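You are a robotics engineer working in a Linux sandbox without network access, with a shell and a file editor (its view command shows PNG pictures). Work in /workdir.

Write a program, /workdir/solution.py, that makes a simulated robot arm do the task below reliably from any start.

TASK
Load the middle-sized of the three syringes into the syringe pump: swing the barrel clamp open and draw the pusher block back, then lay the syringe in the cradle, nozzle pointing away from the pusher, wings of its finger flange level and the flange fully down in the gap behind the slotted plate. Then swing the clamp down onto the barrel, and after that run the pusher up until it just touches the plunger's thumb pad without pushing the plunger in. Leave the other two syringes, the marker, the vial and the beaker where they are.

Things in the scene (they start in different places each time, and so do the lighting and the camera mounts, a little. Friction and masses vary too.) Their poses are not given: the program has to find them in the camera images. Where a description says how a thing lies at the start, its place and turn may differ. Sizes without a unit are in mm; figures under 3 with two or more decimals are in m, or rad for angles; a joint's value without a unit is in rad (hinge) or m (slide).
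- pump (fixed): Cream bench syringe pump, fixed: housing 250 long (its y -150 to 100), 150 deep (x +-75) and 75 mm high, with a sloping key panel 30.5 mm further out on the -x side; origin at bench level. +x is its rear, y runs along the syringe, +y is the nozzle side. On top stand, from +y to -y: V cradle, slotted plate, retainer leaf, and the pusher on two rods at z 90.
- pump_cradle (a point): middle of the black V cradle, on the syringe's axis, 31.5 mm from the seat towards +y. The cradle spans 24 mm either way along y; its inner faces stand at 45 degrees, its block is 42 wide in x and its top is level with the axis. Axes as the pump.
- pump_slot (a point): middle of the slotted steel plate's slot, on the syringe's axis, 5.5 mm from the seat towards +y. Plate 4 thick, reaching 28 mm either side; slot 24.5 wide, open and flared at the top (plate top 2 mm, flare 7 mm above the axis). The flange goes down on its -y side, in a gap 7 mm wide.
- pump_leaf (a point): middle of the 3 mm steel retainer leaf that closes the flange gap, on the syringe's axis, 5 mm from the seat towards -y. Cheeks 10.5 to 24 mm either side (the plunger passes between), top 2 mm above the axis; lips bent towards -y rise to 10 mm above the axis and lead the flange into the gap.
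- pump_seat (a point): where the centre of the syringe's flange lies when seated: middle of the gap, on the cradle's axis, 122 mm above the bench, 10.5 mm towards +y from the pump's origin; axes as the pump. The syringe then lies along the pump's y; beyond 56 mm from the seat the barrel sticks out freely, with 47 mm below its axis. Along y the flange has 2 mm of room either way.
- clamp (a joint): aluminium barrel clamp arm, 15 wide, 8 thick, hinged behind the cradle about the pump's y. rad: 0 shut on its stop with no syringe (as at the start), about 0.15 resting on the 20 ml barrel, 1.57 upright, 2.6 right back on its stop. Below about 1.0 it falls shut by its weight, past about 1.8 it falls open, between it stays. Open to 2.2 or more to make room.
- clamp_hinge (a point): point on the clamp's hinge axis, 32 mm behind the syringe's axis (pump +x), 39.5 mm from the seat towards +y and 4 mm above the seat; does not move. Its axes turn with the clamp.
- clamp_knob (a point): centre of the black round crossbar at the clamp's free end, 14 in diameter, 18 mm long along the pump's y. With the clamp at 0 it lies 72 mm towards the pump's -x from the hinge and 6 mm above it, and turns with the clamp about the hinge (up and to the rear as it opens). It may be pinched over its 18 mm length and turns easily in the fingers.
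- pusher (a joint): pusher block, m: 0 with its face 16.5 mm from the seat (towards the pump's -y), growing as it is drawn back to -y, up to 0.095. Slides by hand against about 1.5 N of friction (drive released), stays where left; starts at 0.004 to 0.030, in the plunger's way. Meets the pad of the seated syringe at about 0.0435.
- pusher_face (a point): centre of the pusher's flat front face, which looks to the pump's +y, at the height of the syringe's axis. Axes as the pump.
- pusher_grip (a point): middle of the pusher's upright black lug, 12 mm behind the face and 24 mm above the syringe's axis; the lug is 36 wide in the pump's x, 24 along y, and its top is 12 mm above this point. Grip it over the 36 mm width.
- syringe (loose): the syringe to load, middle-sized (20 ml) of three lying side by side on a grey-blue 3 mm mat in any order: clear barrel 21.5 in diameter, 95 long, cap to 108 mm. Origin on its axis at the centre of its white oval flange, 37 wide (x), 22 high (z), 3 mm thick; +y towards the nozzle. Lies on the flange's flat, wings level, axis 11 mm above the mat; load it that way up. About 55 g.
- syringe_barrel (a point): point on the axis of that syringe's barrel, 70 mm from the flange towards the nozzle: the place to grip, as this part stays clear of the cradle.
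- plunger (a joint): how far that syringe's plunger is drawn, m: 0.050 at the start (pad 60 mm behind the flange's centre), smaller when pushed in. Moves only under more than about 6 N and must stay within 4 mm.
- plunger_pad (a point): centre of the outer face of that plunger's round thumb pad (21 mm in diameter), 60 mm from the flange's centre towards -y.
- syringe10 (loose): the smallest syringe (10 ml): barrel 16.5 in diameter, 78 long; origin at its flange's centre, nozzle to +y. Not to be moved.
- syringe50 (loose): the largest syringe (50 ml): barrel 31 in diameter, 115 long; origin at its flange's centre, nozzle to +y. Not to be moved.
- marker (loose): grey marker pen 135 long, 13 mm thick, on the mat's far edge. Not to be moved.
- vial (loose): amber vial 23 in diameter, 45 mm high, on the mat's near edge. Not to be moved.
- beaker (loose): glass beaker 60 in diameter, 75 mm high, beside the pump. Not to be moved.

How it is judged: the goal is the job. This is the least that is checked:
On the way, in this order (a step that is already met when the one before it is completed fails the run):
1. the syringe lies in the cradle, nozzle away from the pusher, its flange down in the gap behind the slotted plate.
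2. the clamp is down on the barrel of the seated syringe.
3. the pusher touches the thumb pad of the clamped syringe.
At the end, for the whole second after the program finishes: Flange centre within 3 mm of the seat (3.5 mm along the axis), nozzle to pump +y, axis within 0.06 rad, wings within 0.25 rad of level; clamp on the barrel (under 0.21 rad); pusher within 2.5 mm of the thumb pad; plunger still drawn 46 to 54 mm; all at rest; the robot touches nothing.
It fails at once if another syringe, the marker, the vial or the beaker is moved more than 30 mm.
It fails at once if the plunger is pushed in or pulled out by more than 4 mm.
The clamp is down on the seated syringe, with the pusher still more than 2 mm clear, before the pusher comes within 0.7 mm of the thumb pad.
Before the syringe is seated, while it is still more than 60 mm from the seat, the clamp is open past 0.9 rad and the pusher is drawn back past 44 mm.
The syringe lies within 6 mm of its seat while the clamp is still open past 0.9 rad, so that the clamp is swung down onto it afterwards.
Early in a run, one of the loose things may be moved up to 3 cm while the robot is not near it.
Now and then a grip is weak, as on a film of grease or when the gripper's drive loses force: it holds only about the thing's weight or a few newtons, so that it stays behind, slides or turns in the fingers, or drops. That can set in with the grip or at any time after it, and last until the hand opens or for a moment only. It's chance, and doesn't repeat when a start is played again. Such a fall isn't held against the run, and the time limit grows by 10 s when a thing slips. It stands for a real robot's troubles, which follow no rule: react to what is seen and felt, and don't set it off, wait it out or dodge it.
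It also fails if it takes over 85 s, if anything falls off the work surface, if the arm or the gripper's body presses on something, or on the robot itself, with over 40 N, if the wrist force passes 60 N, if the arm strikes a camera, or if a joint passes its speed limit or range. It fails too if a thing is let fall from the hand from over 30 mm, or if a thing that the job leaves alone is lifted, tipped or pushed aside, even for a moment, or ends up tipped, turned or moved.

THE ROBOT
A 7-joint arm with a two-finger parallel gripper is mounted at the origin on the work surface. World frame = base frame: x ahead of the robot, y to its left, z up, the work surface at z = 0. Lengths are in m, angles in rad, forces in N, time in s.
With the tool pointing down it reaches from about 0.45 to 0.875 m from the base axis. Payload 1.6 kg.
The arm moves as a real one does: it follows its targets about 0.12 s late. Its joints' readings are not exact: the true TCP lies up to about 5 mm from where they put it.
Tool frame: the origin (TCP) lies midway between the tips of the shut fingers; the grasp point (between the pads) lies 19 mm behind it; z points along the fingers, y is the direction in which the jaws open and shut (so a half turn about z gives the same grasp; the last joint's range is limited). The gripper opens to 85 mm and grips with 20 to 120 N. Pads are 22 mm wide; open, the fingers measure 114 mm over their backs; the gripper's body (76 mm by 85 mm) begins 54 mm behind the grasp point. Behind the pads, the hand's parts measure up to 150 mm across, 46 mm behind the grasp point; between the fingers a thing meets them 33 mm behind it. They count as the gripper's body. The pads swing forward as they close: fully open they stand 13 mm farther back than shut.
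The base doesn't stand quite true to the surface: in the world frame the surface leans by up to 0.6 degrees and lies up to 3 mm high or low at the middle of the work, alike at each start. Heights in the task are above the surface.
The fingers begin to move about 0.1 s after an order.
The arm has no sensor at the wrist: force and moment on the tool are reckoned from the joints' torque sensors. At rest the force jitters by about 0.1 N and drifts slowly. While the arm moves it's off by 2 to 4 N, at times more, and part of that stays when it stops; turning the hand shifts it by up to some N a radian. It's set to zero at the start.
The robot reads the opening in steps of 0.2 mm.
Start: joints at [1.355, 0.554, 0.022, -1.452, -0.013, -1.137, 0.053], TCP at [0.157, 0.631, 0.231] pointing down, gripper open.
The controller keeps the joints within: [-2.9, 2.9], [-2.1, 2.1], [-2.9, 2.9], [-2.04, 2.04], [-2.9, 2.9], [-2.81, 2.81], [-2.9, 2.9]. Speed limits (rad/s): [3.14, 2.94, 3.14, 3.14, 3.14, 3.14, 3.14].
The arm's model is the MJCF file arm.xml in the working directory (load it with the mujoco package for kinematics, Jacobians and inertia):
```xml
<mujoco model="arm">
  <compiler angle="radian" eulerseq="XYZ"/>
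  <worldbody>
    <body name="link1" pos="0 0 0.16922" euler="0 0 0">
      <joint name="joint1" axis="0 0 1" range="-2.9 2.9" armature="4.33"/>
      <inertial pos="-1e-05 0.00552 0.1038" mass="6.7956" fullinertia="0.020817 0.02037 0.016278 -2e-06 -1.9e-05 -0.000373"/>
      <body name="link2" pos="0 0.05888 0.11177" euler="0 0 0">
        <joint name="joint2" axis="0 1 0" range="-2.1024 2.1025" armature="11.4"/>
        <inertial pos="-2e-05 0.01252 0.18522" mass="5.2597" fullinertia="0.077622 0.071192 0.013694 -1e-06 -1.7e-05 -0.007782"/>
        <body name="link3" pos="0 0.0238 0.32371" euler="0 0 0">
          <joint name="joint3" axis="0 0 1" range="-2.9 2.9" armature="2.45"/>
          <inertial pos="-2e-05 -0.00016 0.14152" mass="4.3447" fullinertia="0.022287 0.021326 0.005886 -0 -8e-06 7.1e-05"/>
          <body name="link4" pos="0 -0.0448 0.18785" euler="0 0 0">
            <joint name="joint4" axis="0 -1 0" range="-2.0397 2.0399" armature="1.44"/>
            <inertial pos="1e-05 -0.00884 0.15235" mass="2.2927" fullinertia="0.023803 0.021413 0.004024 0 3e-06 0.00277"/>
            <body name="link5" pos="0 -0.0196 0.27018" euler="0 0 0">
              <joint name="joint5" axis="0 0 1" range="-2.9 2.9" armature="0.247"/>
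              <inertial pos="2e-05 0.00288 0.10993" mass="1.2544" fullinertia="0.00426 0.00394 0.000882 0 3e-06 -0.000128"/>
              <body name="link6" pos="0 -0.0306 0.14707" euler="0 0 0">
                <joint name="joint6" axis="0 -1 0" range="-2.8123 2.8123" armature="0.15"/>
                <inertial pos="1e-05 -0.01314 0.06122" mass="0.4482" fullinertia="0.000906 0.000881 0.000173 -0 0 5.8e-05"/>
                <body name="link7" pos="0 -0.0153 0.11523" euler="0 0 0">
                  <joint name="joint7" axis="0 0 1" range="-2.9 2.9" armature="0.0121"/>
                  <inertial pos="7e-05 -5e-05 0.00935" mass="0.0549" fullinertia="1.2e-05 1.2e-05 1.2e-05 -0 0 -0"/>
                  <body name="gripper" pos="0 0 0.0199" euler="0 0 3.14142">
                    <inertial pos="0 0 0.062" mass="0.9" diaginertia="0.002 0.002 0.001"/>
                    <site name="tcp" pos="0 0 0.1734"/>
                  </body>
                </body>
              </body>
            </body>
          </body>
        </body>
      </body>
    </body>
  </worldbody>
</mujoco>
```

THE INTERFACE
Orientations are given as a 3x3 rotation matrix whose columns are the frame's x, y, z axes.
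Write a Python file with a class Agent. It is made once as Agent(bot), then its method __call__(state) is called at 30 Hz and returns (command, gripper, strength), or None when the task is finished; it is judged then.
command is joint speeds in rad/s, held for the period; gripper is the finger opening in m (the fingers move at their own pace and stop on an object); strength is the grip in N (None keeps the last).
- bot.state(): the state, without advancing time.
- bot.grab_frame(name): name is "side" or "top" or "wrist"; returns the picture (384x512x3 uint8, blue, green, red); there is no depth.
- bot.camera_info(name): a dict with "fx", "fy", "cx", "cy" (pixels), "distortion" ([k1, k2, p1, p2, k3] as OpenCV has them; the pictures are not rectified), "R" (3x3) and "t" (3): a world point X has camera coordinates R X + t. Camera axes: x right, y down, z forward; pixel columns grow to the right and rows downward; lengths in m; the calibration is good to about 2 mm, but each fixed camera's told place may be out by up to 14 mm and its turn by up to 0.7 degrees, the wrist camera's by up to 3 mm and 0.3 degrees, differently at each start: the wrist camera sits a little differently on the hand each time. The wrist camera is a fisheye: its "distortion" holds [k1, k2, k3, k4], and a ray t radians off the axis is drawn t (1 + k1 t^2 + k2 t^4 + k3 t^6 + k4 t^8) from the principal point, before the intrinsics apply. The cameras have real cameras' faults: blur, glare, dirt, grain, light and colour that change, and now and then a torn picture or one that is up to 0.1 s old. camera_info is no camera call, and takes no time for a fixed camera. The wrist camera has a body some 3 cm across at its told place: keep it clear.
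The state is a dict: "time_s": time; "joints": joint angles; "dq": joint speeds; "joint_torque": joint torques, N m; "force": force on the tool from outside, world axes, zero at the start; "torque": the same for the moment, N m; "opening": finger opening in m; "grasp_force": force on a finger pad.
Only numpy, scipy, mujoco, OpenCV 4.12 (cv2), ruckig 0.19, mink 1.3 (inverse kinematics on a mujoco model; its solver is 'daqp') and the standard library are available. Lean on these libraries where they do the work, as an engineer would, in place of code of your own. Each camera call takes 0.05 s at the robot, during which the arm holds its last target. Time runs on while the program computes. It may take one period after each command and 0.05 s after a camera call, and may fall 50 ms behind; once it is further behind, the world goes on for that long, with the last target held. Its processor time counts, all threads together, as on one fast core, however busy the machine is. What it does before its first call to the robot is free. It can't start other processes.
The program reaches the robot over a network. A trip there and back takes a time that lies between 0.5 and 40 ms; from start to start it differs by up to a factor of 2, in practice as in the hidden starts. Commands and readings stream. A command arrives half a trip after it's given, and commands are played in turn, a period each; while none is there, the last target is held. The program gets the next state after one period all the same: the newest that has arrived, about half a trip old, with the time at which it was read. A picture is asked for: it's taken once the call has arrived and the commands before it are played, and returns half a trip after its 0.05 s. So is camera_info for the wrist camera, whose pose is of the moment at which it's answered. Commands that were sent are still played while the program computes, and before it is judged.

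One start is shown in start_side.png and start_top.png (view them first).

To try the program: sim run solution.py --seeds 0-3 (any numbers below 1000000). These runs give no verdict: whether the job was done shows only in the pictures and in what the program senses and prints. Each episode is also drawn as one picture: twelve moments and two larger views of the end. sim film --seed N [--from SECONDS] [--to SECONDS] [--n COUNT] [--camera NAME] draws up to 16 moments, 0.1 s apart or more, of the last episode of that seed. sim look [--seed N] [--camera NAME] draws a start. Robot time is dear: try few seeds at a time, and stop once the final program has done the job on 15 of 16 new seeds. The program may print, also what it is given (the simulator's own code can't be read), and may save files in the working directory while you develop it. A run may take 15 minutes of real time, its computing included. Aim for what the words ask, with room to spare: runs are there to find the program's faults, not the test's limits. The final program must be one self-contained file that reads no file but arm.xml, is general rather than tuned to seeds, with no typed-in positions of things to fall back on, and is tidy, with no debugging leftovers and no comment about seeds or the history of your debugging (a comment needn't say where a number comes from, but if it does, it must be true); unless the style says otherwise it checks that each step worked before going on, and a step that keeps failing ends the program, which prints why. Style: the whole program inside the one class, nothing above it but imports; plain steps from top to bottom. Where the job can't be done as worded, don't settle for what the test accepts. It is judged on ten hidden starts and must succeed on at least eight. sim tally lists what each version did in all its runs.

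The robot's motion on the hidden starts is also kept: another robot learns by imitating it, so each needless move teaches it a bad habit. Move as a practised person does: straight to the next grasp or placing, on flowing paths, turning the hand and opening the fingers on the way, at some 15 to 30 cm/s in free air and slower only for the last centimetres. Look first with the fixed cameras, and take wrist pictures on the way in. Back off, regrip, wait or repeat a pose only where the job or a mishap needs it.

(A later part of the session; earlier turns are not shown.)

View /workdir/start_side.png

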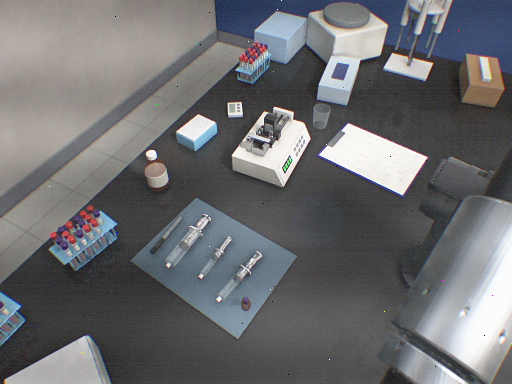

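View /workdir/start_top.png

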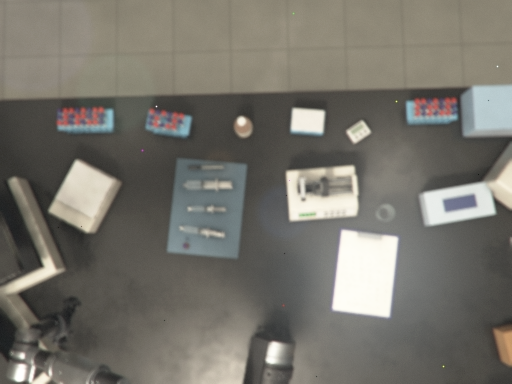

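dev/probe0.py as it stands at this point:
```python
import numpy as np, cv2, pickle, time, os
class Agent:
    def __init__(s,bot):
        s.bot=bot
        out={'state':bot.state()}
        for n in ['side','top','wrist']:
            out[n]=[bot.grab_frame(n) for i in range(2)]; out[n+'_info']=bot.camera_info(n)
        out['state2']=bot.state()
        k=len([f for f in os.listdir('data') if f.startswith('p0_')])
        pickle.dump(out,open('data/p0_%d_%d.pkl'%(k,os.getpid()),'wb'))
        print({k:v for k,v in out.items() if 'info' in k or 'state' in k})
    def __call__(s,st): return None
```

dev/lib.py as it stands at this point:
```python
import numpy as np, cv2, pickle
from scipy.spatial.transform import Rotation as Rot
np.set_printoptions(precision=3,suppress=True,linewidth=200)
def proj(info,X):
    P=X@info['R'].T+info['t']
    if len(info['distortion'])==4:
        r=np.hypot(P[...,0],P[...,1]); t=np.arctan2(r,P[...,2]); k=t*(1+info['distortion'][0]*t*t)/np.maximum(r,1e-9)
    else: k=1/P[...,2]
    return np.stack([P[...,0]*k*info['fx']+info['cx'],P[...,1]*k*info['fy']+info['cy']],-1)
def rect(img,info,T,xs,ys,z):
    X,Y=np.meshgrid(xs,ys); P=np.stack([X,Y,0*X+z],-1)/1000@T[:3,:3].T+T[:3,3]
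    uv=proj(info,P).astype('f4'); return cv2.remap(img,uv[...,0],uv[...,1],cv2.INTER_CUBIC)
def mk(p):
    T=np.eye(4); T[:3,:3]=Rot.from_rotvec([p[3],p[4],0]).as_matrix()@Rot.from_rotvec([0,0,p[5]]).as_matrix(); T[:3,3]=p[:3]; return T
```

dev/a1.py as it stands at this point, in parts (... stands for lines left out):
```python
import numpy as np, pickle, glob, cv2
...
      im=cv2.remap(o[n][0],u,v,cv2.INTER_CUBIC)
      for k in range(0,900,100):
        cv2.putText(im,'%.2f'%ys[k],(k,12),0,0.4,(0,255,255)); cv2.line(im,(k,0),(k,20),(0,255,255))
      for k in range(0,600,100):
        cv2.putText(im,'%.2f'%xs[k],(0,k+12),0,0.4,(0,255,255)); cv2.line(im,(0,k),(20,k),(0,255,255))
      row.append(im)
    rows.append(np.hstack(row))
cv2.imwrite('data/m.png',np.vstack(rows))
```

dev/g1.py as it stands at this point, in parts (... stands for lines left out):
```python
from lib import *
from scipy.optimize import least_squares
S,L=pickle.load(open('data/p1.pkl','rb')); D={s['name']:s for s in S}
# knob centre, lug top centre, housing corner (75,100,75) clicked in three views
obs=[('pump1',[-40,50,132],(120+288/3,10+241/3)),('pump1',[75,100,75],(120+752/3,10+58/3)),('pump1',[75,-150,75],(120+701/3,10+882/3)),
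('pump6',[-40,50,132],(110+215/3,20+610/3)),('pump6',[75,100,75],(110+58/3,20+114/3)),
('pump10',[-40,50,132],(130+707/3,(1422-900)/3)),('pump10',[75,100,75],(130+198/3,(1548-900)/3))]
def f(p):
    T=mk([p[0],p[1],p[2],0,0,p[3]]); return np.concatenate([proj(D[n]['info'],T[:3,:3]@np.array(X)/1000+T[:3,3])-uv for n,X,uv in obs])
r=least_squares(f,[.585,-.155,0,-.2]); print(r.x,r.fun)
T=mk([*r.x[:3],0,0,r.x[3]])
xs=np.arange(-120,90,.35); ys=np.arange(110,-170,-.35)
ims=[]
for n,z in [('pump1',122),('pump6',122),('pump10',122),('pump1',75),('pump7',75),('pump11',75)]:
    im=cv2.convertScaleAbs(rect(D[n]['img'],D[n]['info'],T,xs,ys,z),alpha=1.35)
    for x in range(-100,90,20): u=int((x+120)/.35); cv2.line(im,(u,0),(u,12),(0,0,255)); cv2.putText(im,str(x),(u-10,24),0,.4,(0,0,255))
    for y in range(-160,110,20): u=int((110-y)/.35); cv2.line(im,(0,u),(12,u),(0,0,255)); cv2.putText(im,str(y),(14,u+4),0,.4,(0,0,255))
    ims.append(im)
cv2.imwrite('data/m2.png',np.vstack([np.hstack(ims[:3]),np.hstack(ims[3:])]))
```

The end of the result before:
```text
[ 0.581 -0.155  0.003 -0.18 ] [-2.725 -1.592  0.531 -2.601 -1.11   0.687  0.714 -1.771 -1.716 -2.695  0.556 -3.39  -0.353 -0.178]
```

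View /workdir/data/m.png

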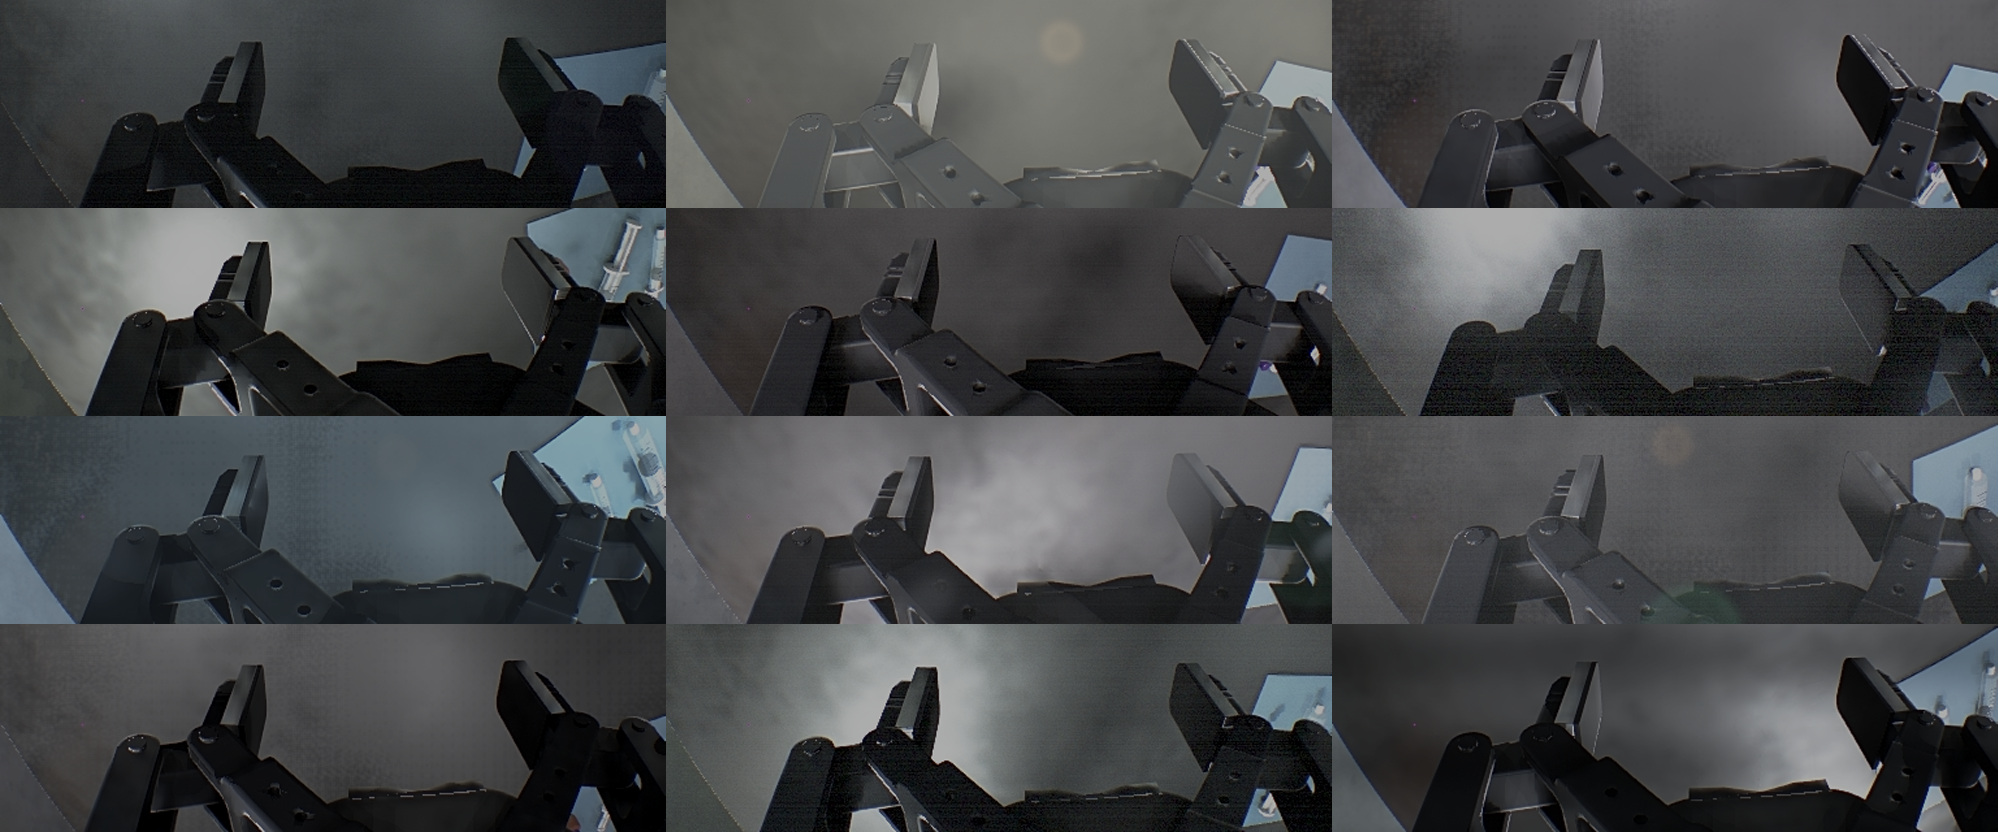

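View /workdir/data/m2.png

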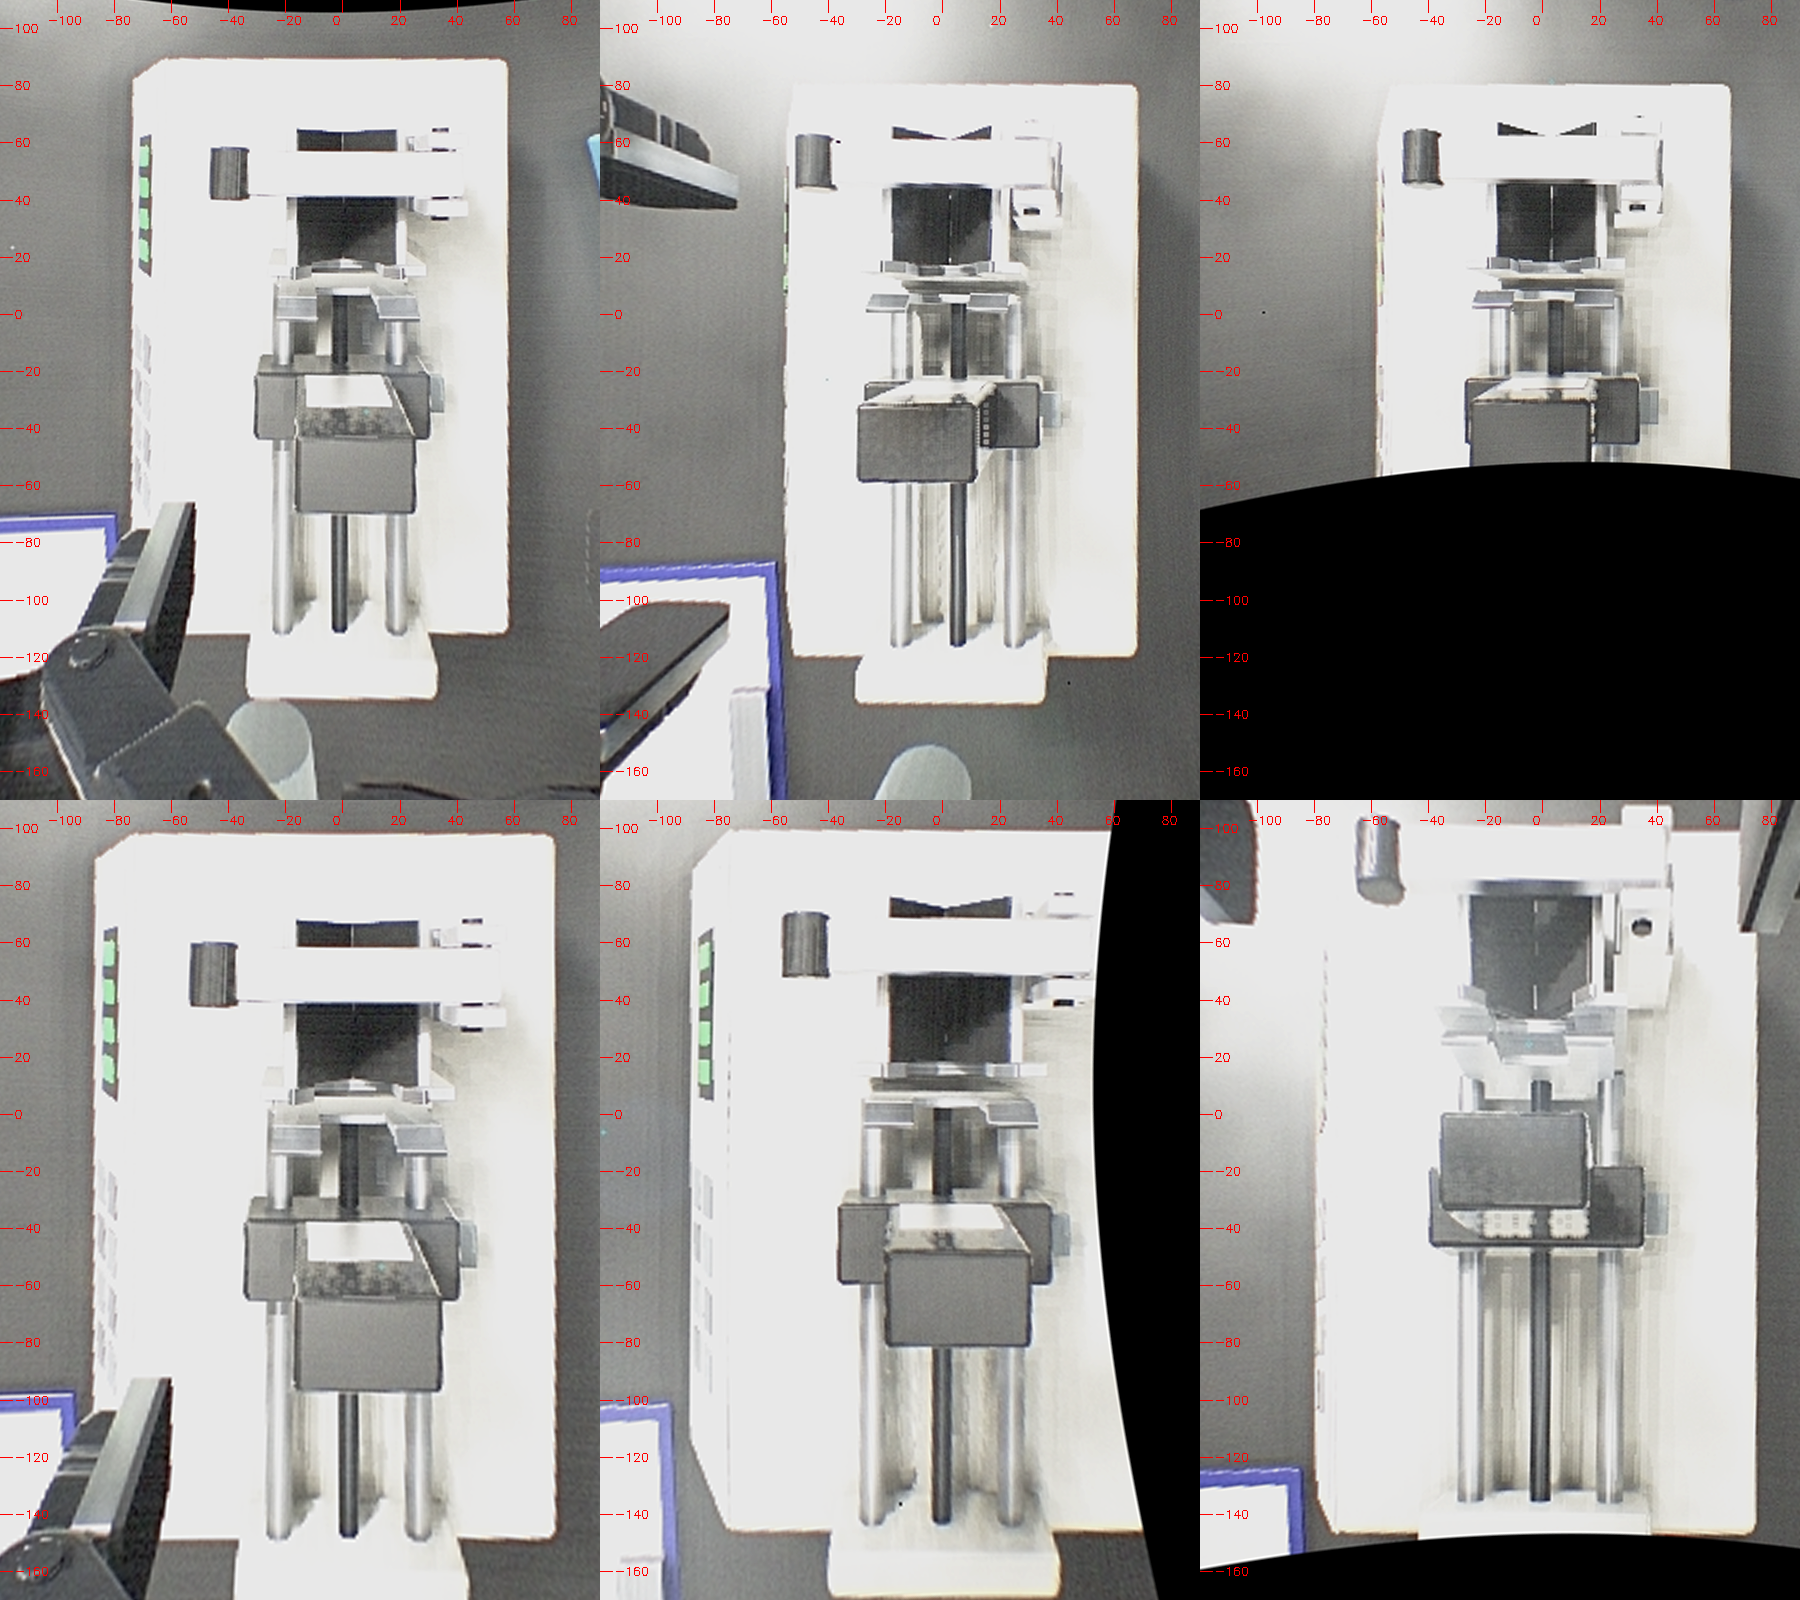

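```bash
cd /workdir; sed -i '/print(/d' dev/probe0.py; sed -i "s/k=len.*/k=time.time()*1000/" dev/probe0.py; mv data/p0_0_1202.pkl data/s0.pkl;  mv data/p0_1_1201.pkl data/s1.pkl; for s in 2 4 6 9 11 12 13 14 15 16; do sim run dev/probe0.py --seeds $s | head -1; mv data/p0_* data/s$s.pkl; done
cat > dev/a1.py <<'E'
from lib import *
import glob
ims=[]
for s in [0,1,2,4,6,9,11,12,13,14,15,16]:
    o=pickle.load(open(f'data/s{s}.pkl','rb'))
    im=rect(o['side'][0],o['side_info'],np.eye(4),np.arange(330,830,1.),np.arange(450,0,-1.),14)
    cv2.putText(im,str(s),(5,20),0,.7,(0,0,255)); ims.append(im)
cv2.imwrite('data/m.png',np.vstack([np.hstack(ims[i:i+4]) for i in (0,4,8)]))
S,L=pickle.load(open('data/p1.pkl','rb')); D={s['name']:s for s in S}
ims=[]
for n in ['mat0','mat1','mat2']:
    im=cv2.convertScaleAbs(rect(D[n]['img'],D[n]['info'],mk([.588,.2615,.003,0,0,np.pi+.075]),np.arange(-50,50,.2),np.arange(120,-80,-.2),14),alpha=2.2,beta=-140)
    for x in range(-40,50,10): u=int((x+50)/.2); cv2.line(im,(u,0),(u,12),(0,0,255)); cv2.putText(im,str(x),(u-10,24),0,.4,(0,0,255))
    for y in range(-70,120,10): u=int((120-y)/.2); cv2.line(im,(0,u),(12,u),(0,0,255)); cv2.putText(im,str(y),(14,u+4),0,.4,(0,0,255))
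    ims.append(im)
cv2.imwrite('data/m2.png',np.hstack(ims))
E
python dev/a1.py
```

View /workdir/data/m.png

View /workdir/data/m2.png

```text
seed 2: ran (1.72 s)
seed 4: ran (1.68 s)
seed 6: ran (1.67 s)
seed 9: ran (1.67 s)
seed 11: ran (1.72 s)
seed 12: ran (1.67 s)
seed 13: ran (1.67 s)
seed 14: ran (1.69 s)
seed 15: ran (1.68 s)
seed 16: ran (1.7 s)
```

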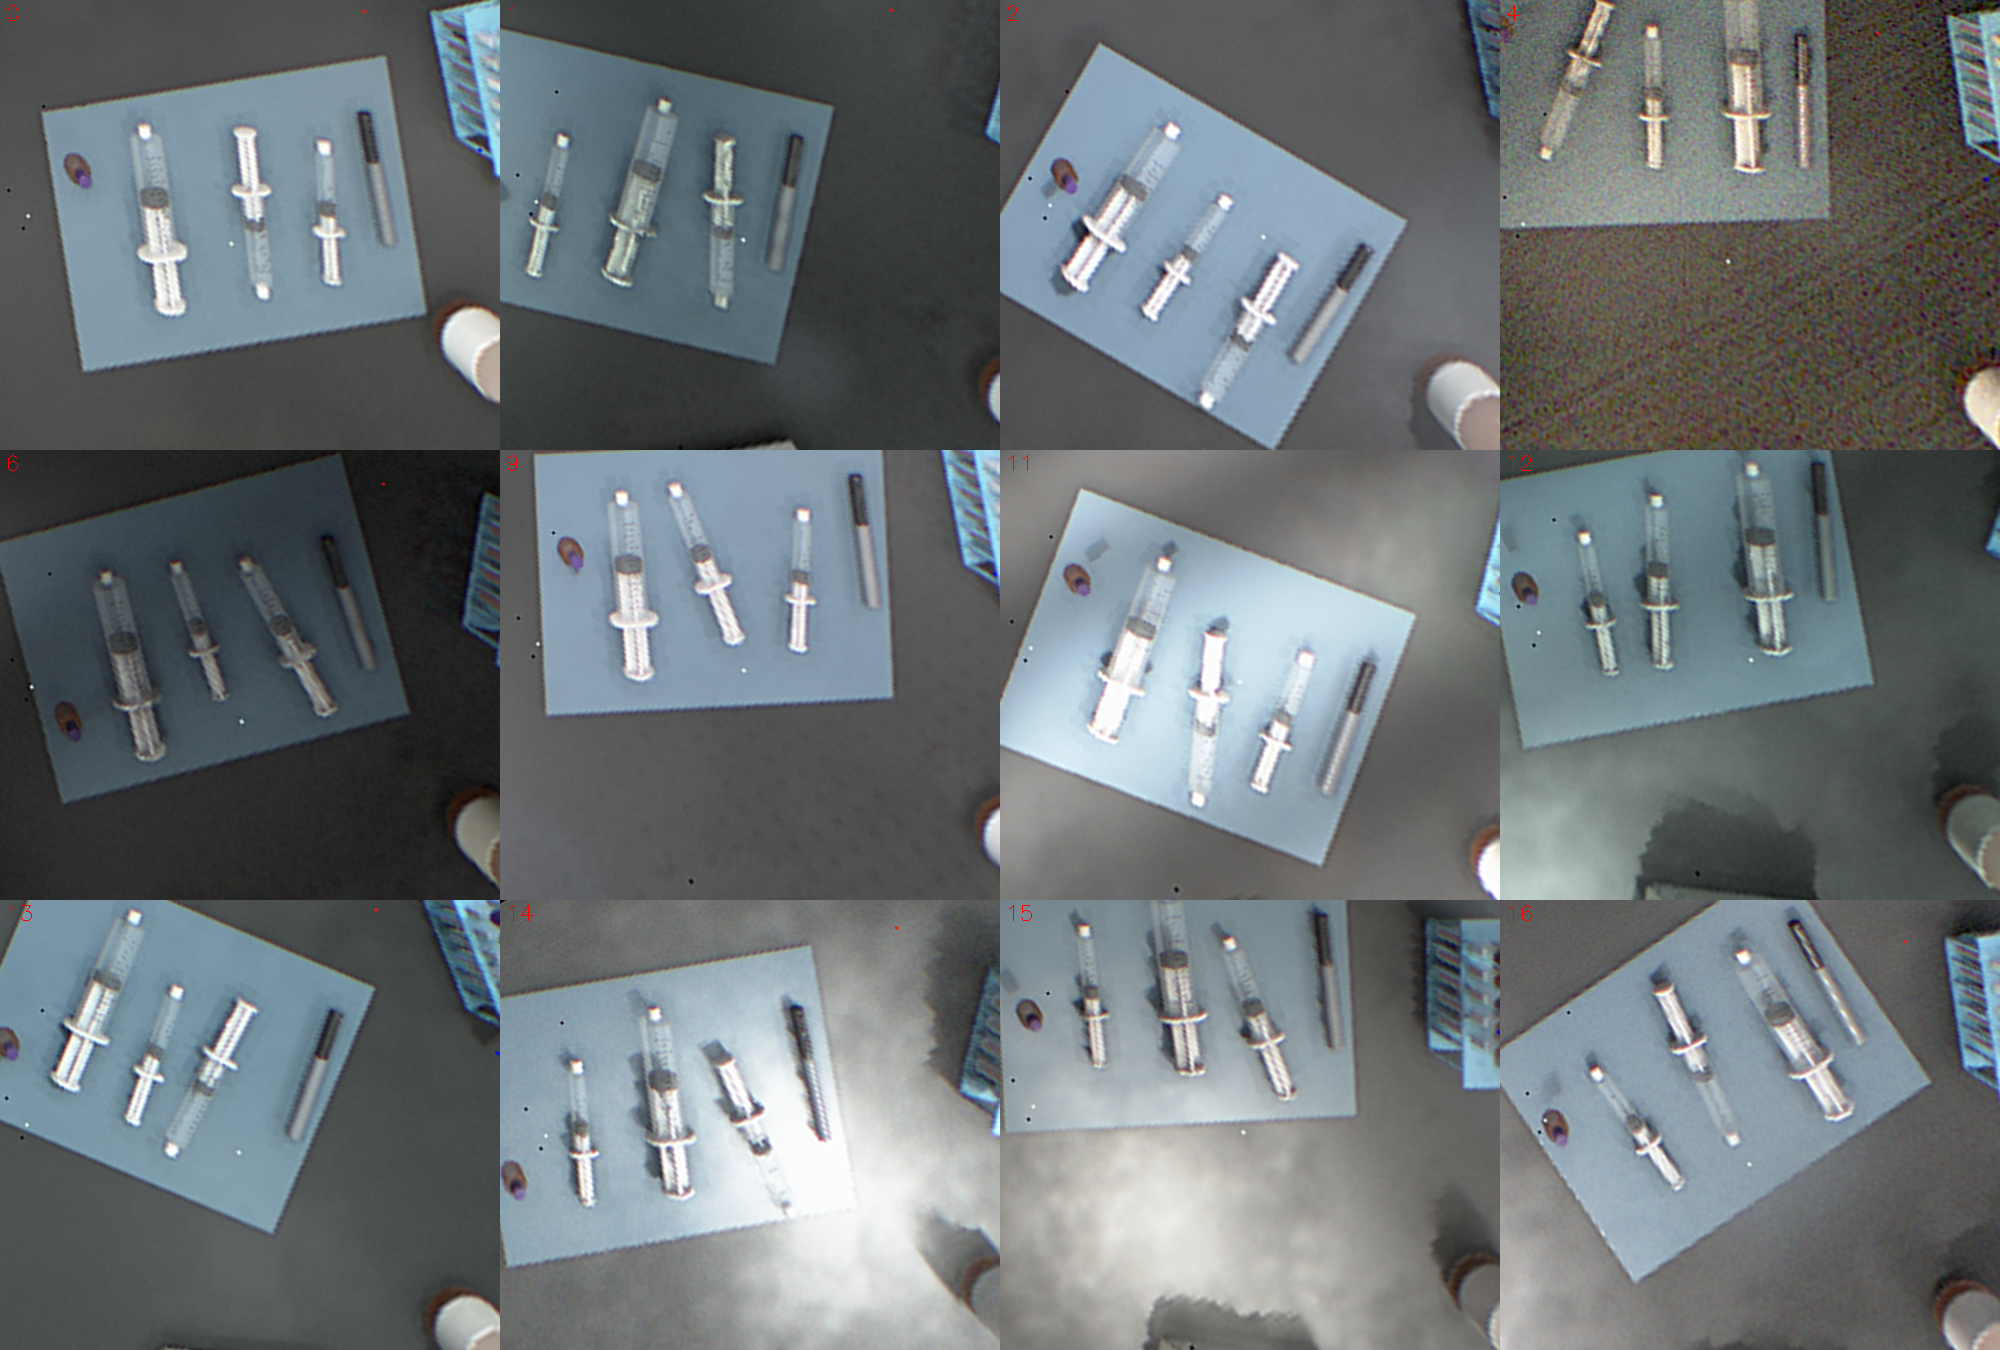

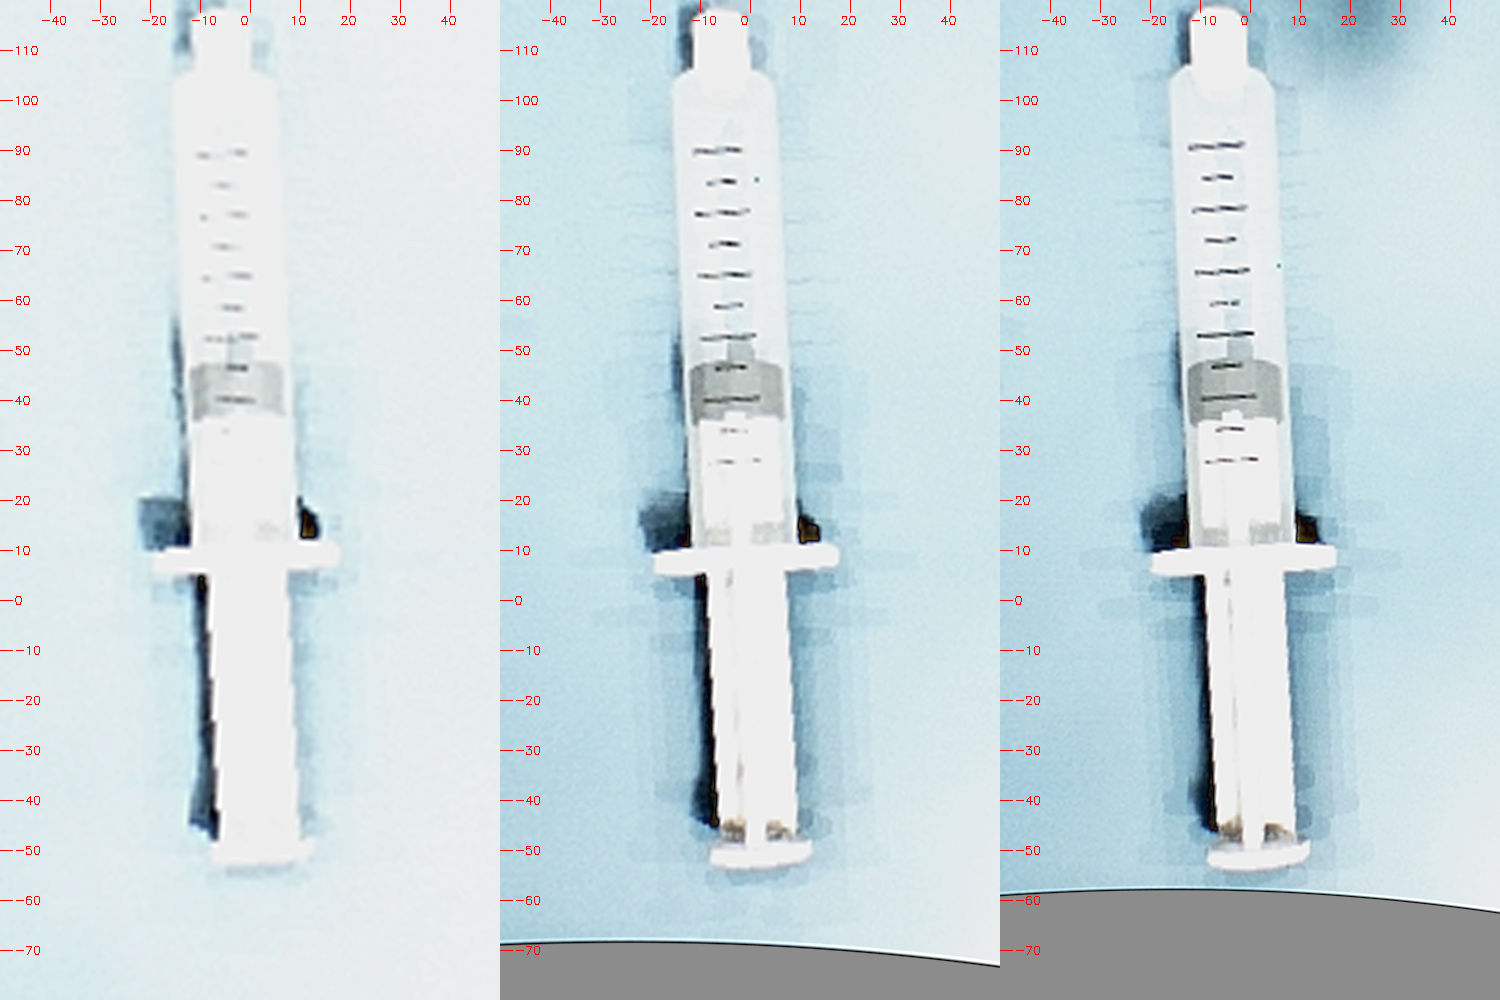

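```bash
cd /workdir; cat > dev/vis.py <<'E'
from lib import *
import itertools
cv2.setNumThreads(1)
def box(x,y,z): return np.array(list(itertools.product(x,y,z)),float)
def rod(y,rx,rz=None,at=(0,0)):
    a=np.linspace(0,2*np.pi,24,endpoint=False)
    return np.vstack([np.c_[at[0]+rx*np.cos(a),np.full(24,e),at[1]+(rz or rx)*np.sin(a)] for e in y])
WHITE,BLACK,STEEL,BENCH,MAT,CLEAR,RUBBER=(1,0),(0,0),(.7,0),(.2,0),(.5,-.3),(.62,-.2),(.3,0)
def pump_parts(pusher=.017,clamp=0):
    f=-6-pusher*1000
    c,s=np.cos(clamp),np.sin(clamp)
    sw=lambda P:P@np.array([[c,0,-s],[0,1,0],[s,0,c]])+[32,0,126]
    return [(np.vstack([box((-75,75),(-150,100),(0,75)),box((-105.5,),(-150,100),(0,20))]),WHITE),
      (box((-36,36),(-150,-138),(75,104)),WHITE),
      (rod((-138,4),5,at=(20,90)),STEEL),(rod((-138,4),5,at=(-20,90)),STEEL),
      (rod((-138,4),3,at=(0,90)),BLACK),
      (box((-32,32),(f-24,f),(80,104)),BLACK),
      (box((-17.5,17.5),(18,66),(122,)),BLACK),
      (sw(box((-66,8),(42.5,57.5),(2,10))),WHITE),
      (sw(rod((41,59),7,at=(-72,6))),BLACK),
      (box((-18,18),(f-24,f),(104,158)),BLACK)]
def syringe_parts(size=20):
    r,L,wing,stop,pad={10:(8.25,78,14.5,22,-53),20:(10.75,95,18.5,32,-60),50:(15.5,115,24,50,-60)}[size]
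    return [(rod((0,L),r),CLEAR),(rod((pad,stop),r*.8),WHITE),(rod((stop-4.5,stop+4.5),r-1),RUBBER),(rod((L,L+13),5.5),WHITE),(rod((-1.5,1.5),wing,r+.25),WHITE),(rod((pad,pad+2.5),r-.25),WHITE)]
def search(img,cam,parts,ground,centre,reach,yaws,px,window,height):
    eye=-cam['R'].T@cam['t']
    (x0,x1),(y0,y1)=window
    half=reach+np.hypot(max(-x0,x1),max(-y0,y1))/1000
    g=np.arange(-half,half,px); X,Y=np.meshgrid(centre[0]+g,centre[1]+g)
    uv=proj(cam,np.stack([X,Y,0*X+height],-1)).astype('f4')
    f=img.astype('f4'); f=np.dstack([f[...,2]*.5+f[...,1]*.5,(f[...,2]-f[...,0])*CW])
    step=np.linalg.norm(uv[len(g)//2,len(g)//2]-uv[len(g)//2+1,len(g)//2+1])/1.41
    f=cv2.GaussianBlur(f,(0,0),max(.4,.5*step))
    plan=cv2.remap(f,uv[...,0],uv[...,1],cv2.INTER_LINEAR,borderMode=cv2.BORDER_REPLICATE)
    n=int(reach/px); w,h=int((x1-x0)/1000/px),int((y1-y0)/1000/px); lo=np.array([x0,y0])/1000
    out=[]
    for yaw in yaws:
        c,s=np.cos(yaw),np.sin(yaw); R=np.array([[c,-s,0],[s,c,0],[0,0,1]])
        e=R.T@(eye-centre); K=3
        t=np.full((h*K,w*K,2),ground,'f4')
        for P,shade in parts:
            P=P/1000; F=e[:2]+(P[:,:2]-e[:2])*((height-centre[2]-e[2])/(P[:,2:]-e[2]))
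            cv2.fillConvexPoly(t,cv2.convexHull(np.int32(((F-lo)/px*K+1)*16)),shade,8,4)
        t=cv2.GaussianBlur(cv2.resize(t,(w,h),interpolation=cv2.INTER_AREA),(0,0),.6)
        M=np.c_[R[:2,:2],(R[:2,:2]@(lo-n*px)+half)/px]
        v=cv2.warpAffine(plan,M,(w+2*n,h+2*n),flags=cv2.INTER_LINEAR|cv2.WARP_INVERSE_MAP,borderMode=cv2.BORDER_REPLICATE)
        _,sc,_,at=cv2.minMaxLoc(cv2.matchTemplate(v,t,cv2.TM_CCOEFF_NORMED))
        out.append((sc,*(centre[:2]+R[:2,:2]@((np.array(at)-n)*px)),yaw))
    return np.array(sorted(out,reverse=True))
CW=1.0
E
cat > dev/t1.py <<'E'
from vis import *
import time
ims=[]
for s in [0,1,2,4,6,9,11,12,13,14,15,16]:
    o=pickle.load(open(f'data/s{s}.pkl','rb')); print('seed',s)
    for n in ['top','side']:
        t=time.process_time()
        r=search(o[n][0],o[n+'_info'],pump_parts(),BENCH,np.array([.6,0,0]),.45,np.arange(-np.pi,np.pi,.13),.008,((-135,105),(-180,130)),.075)
        r2=search(o[n][0],o[n+'_info'],pump_parts(),BENCH,np.r_[r[0,1:3],0],.03,r[0,3]+np.arange(-.12,.12,.02),.003,((-135,105),(-180,130)),.075)
        far=r[(np.hypot(*(r[:,1:3]-r[0,1:3]).T)>.05)|(np.cos(r[:,3]-r[0,3])<.8)]
        print(' pump',n,r[0],r2[0],far[0],round(time.process_time()-t,2))
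    im=rect(o['side'][0],o['side_info'],np.eye(4),np.arange(330,830,1.),np.arange(500,50,-1.),14)
    for size,col in ((10,(0,255,0)),(20,(0,0,255)),(50,(255,0,0))):
        t=time.process_time()
        r=search(o['side'][0],o['side_info'],syringe_parts(size),MAT,np.array([.55,.27,.014]),.25,np.arange(-np.pi,np.pi,.087),.003,((-30,30),(-75,140 if size==50 else 120)),.014)
        far=r[(np.hypot(*(r[:,1:3]-r[0,1:3]).T)>.02)]
        print(' ',size,r[0],far[0],round(time.process_time()-t,2))
        p=r[0,1:3]*1000; q=p+100*np.array([-np.sin(r[0,3]),np.cos(r[0,3])])
        cv2.arrowedLine(im,(int(p[0]-330),int(500-p[1])),(int(q[0]-330),int(500-q[1])),col)
    ims.append(im)
cv2.imwrite('data/m.png',np.vstack([np.hstack(ims[i:i+4]) for i in (0,4,8)]))
E
python dev/t1.py
```

View /workdir/data/m.png

```text
seed 0
 pump top [ 0.837  0.585 -0.151 -0.152] [ 0.854  0.587 -0.155 -0.192] [ 0.744  0.556 -0.204  2.968] 0.21
 pump side [ 0.817  0.57  -0.141 -0.152] [ 0.84   0.57  -0.141 -0.192] [ 0.756  0.555 -0.211  2.968] 0.14
  10 [0.911 0.659 0.218 0.077] [ 0.745  0.581  0.255 -3.055] 0.28
  20 [ 0.889  0.581  0.261 -3.055] [0.757 0.488 0.22  0.164] 0.28
  50 [0.908 0.491 0.202 0.164] [ 0.632  0.58   0.267 -3.055] 0.3
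seed 1
 pump top [ 0.876  0.561 -0.075  0.238] [ 0.886  0.564 -0.078  0.178] [ 0.8    0.553 -0.135 -3.012] 0.14
 pump side [ 0.808  0.568 -0.107  0.238] [ 0.806  0.571 -0.103  0.178] [0.729 0.21  0.07  1.148] 0.14
  10 [ 0.81   0.374  0.226 -0.184] [0.724 0.553 0.249 3.122] 0.3
  20 [0.793 0.553 0.249 3.122] [ 0.785  0.466  0.247 -0.271] 0.29
  50 [ 0.814  0.461  0.229 -0.271] [0.59  0.455 0.21  2.861] 0.29
seed 2
 pump top [ 0.819  0.585 -0.151 -0.152] [ 0.813  0.582 -0.151 -0.152] [ 0.781  0.558 -0.196  2.968] 0.15
 pump side [ 0.803  0.564 -0.205  2.968] [ 0.775  0.566 -0.196  2.928] [ 0.801  0.403 -0.285  1.668] 0.16
  10 [ 0.866  0.507  0.179 -0.619] [0.679 0.59  0.144 2.6  ] 0.29
  20 [0.817 0.587 0.139 2.6  ] [ 0.717  0.605  0.168 -0.532] 0.28
  50 [ 0.785  0.434  0.22  -0.619] [0.629 0.599 0.153 2.6  ] 0.29
seed 4
 pump top [ 0.888  0.579 -0.134 -0.152] [ 0.881  0.585 -0.135 -0.172] [ 0.772  0.553 -0.178  2.968] 0.14
 pump side [ 0.778  0.595 -0.137 -0.152] [ 0.743  0.593 -0.133 -0.152] [ 0.734  0.572 -0.206  2.968] 0.15
  10 [ 0.734  0.485  0.334 -0.01 ] [0.577 0.413 0.39  2.774] 0.4
  20 [0.737 0.573 0.359 0.077] [0.616 0.414 0.393 2.774] 0.38
  50 [0.758 0.575 0.341 0.077] [0.575 0.575 0.321 3.122] 0.3
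seed 6
 pump top [ 0.893  0.573 -0.159 -0.022] [ 0.878  0.576 -0.16  -0.042] [ 0.764  0.551 -0.214  3.098] 0.15
 pump side [ 0.807  0.581 -0.16  -0.022] [ 0.764  0.581 -0.154 -0.042] [ 0.807  0.574 -0.231  3.098] 0.15
  10 [0.798 0.534 0.252 0.338] [0.738 0.626 0.244 0.512] 0.29
  20 [0.842 0.626 0.244 0.512] [0.743 0.459 0.225 0.251] 0.3
  50 [0.794 0.465 0.205 0.251] [0.648 0.632 0.234 0.512] 0.3
seed 9
 pump top [ 0.926  0.608 -0.152  0.108] [ 0.906  0.608 -0.152  0.108] [ 0.757  0.594 -0.202 -3.012] 0.15
 pump side [ 0.792  0.589 -0.122  0.108] [ 0.793  0.585 -0.116  0.128] [ 0.693  0.582 -0.172 -3.012] 0.14
  10 [ 0.86   0.631  0.302 -0.01 ] [0.772 0.542 0.321 0.338] 0.38
  20 [0.876 0.543 0.318 0.338] [0.783 0.46  0.302 0.077] 0.42
  50 [0.886 0.462 0.284 0.077] [0.592 0.547 0.305 0.425] 0.48
seed 11
 pump top [ 0.622  0.51  -0.187  2.968] [ 0.541  0.507 -0.187  2.968] [ 0.584  0.448  0.252 -0.282] 0.15
 pump side [ 0.865  0.556 -0.221  2.838] [ 0.8    0.562 -0.21   2.878] [ 0.812  0.577 -0.15  -0.152] 0.14
  10 [0.637 0.537 0.205 3.035] [ 0.626  0.605  0.16  -0.358] 0.28
  20 [0.721 0.54  0.205 3.035] [ 0.692  0.459  0.24  -0.358] 0.29
  50 [ 0.763  0.452  0.223 -0.358] [ 0.501  0.506 -0.065  0.686] 0.29
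seed 12
 pump top [ 0.833  0.57  -0.092 -0.152] [ 0.812  0.57  -0.092 -0.132] [ 0.825  0.542 -0.144  2.968] 0.14
 pump side [ 0.697  0.406 -0.316  1.668] [ 0.577  0.381 -0.346  1.548] [ 0.649  0.256 -0.336  1.148] 0.14
  10 [0.653 0.43  0.277 0.164] [ 0.575  0.49   0.31  -0.01 ] 0.28
  20 [0.678 0.596 0.331 0.077] [ 0.63   0.49   0.298 -0.01 ] 0.28
  50 [0.677 0.598 0.311 0.164] [ 0.457  0.61   0.241 -2.968] 0.28
seed 13
 pump top [ 0.853  0.617 -0.1   -0.152] [ 0.847  0.614 -0.099 -0.092] [ 0.778  0.593 -0.152  3.098] 0.14
 pump side [ 0.799  0.576 -0.183  2.968] [ 0.757  0.577 -0.174  3.008] [ 0.789  0.589 -0.12  -0.022] 0.14
  10 [ 0.857  0.479  0.277 -0.358] [0.7   0.543 0.283 2.687] 0.35
  20 [0.807 0.548 0.294 2.687] [ 0.724  0.424  0.34  -0.445] 0.34
  50 [ 0.797  0.416  0.323 -0.358] [0.573 0.557 0.304 2.6  ] 0.31
seed 14
 pump top [ 0.731  0.585 -0.196 -3.012] [ 0.695  0.585 -0.196 -3.012] [ 0.697  0.247 -0.323  1.408] 0.19
 pump side [ 0.688  0.613 -0.224 -3.012] [ 0.647  0.609 -0.216 -2.992] [0.678 0.7   0.133 1.538] 0.18
  10 [0.65  0.414 0.199 0.077] [ 0.391  0.418  0.159 -3.055] 0.36
  20 [0.527 0.498 0.234 0.164] [ 0.445  0.417  0.193 -0.01 ] 0.34
  50 [0.539 0.501 0.216 0.164] [0.475 0.607 0.261 0.338] 0.3
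seed 15
 pump top [ 0.762  0.565 -0.156  2.968] [ 0.712  0.562 -0.156  2.968] [ 0.743  0.583 -0.111 -0.152] 0.14
 pump side [ 0.678  0.56  -0.18   2.838] [ 0.619  0.557 -0.173  2.738] [ 0.677  0.226 -0.355  1.278] 0.15
  10 [0.552 0.592 0.323 0.338] [0.504 0.509 0.37  0.164] 0.28
  20 [0.618 0.508 0.357 0.164] [0.604 0.596 0.312 0.338] 0.28
  50 [0.575 0.514 0.34  0.164] [0.516 0.604 0.298 0.338] 0.3
seed 16
 pump top [ 0.848  0.573 -0.159 -0.022] [ 0.843  0.572 -0.162 -0.062] [ 0.803  0.551 -0.214  3.098] 0.16
 pump side [ 0.802  0.59  -0.24   3.098] [ 0.733  0.588 -0.225  3.058] [ 0.756  0.596 -0.168 -0.022] 0.16
  10 [0.693 0.478 0.206 0.599] [0.606 0.62  0.316 0.512] 0.36
  20 [0.714 0.629 0.307 0.512] [ 0.652  0.521  0.303 -2.707] 0.35
  50 [0.731 0.638 0.292 0.512] [ 0.552  0.654  0.264 -2.62 ] 0.35
```

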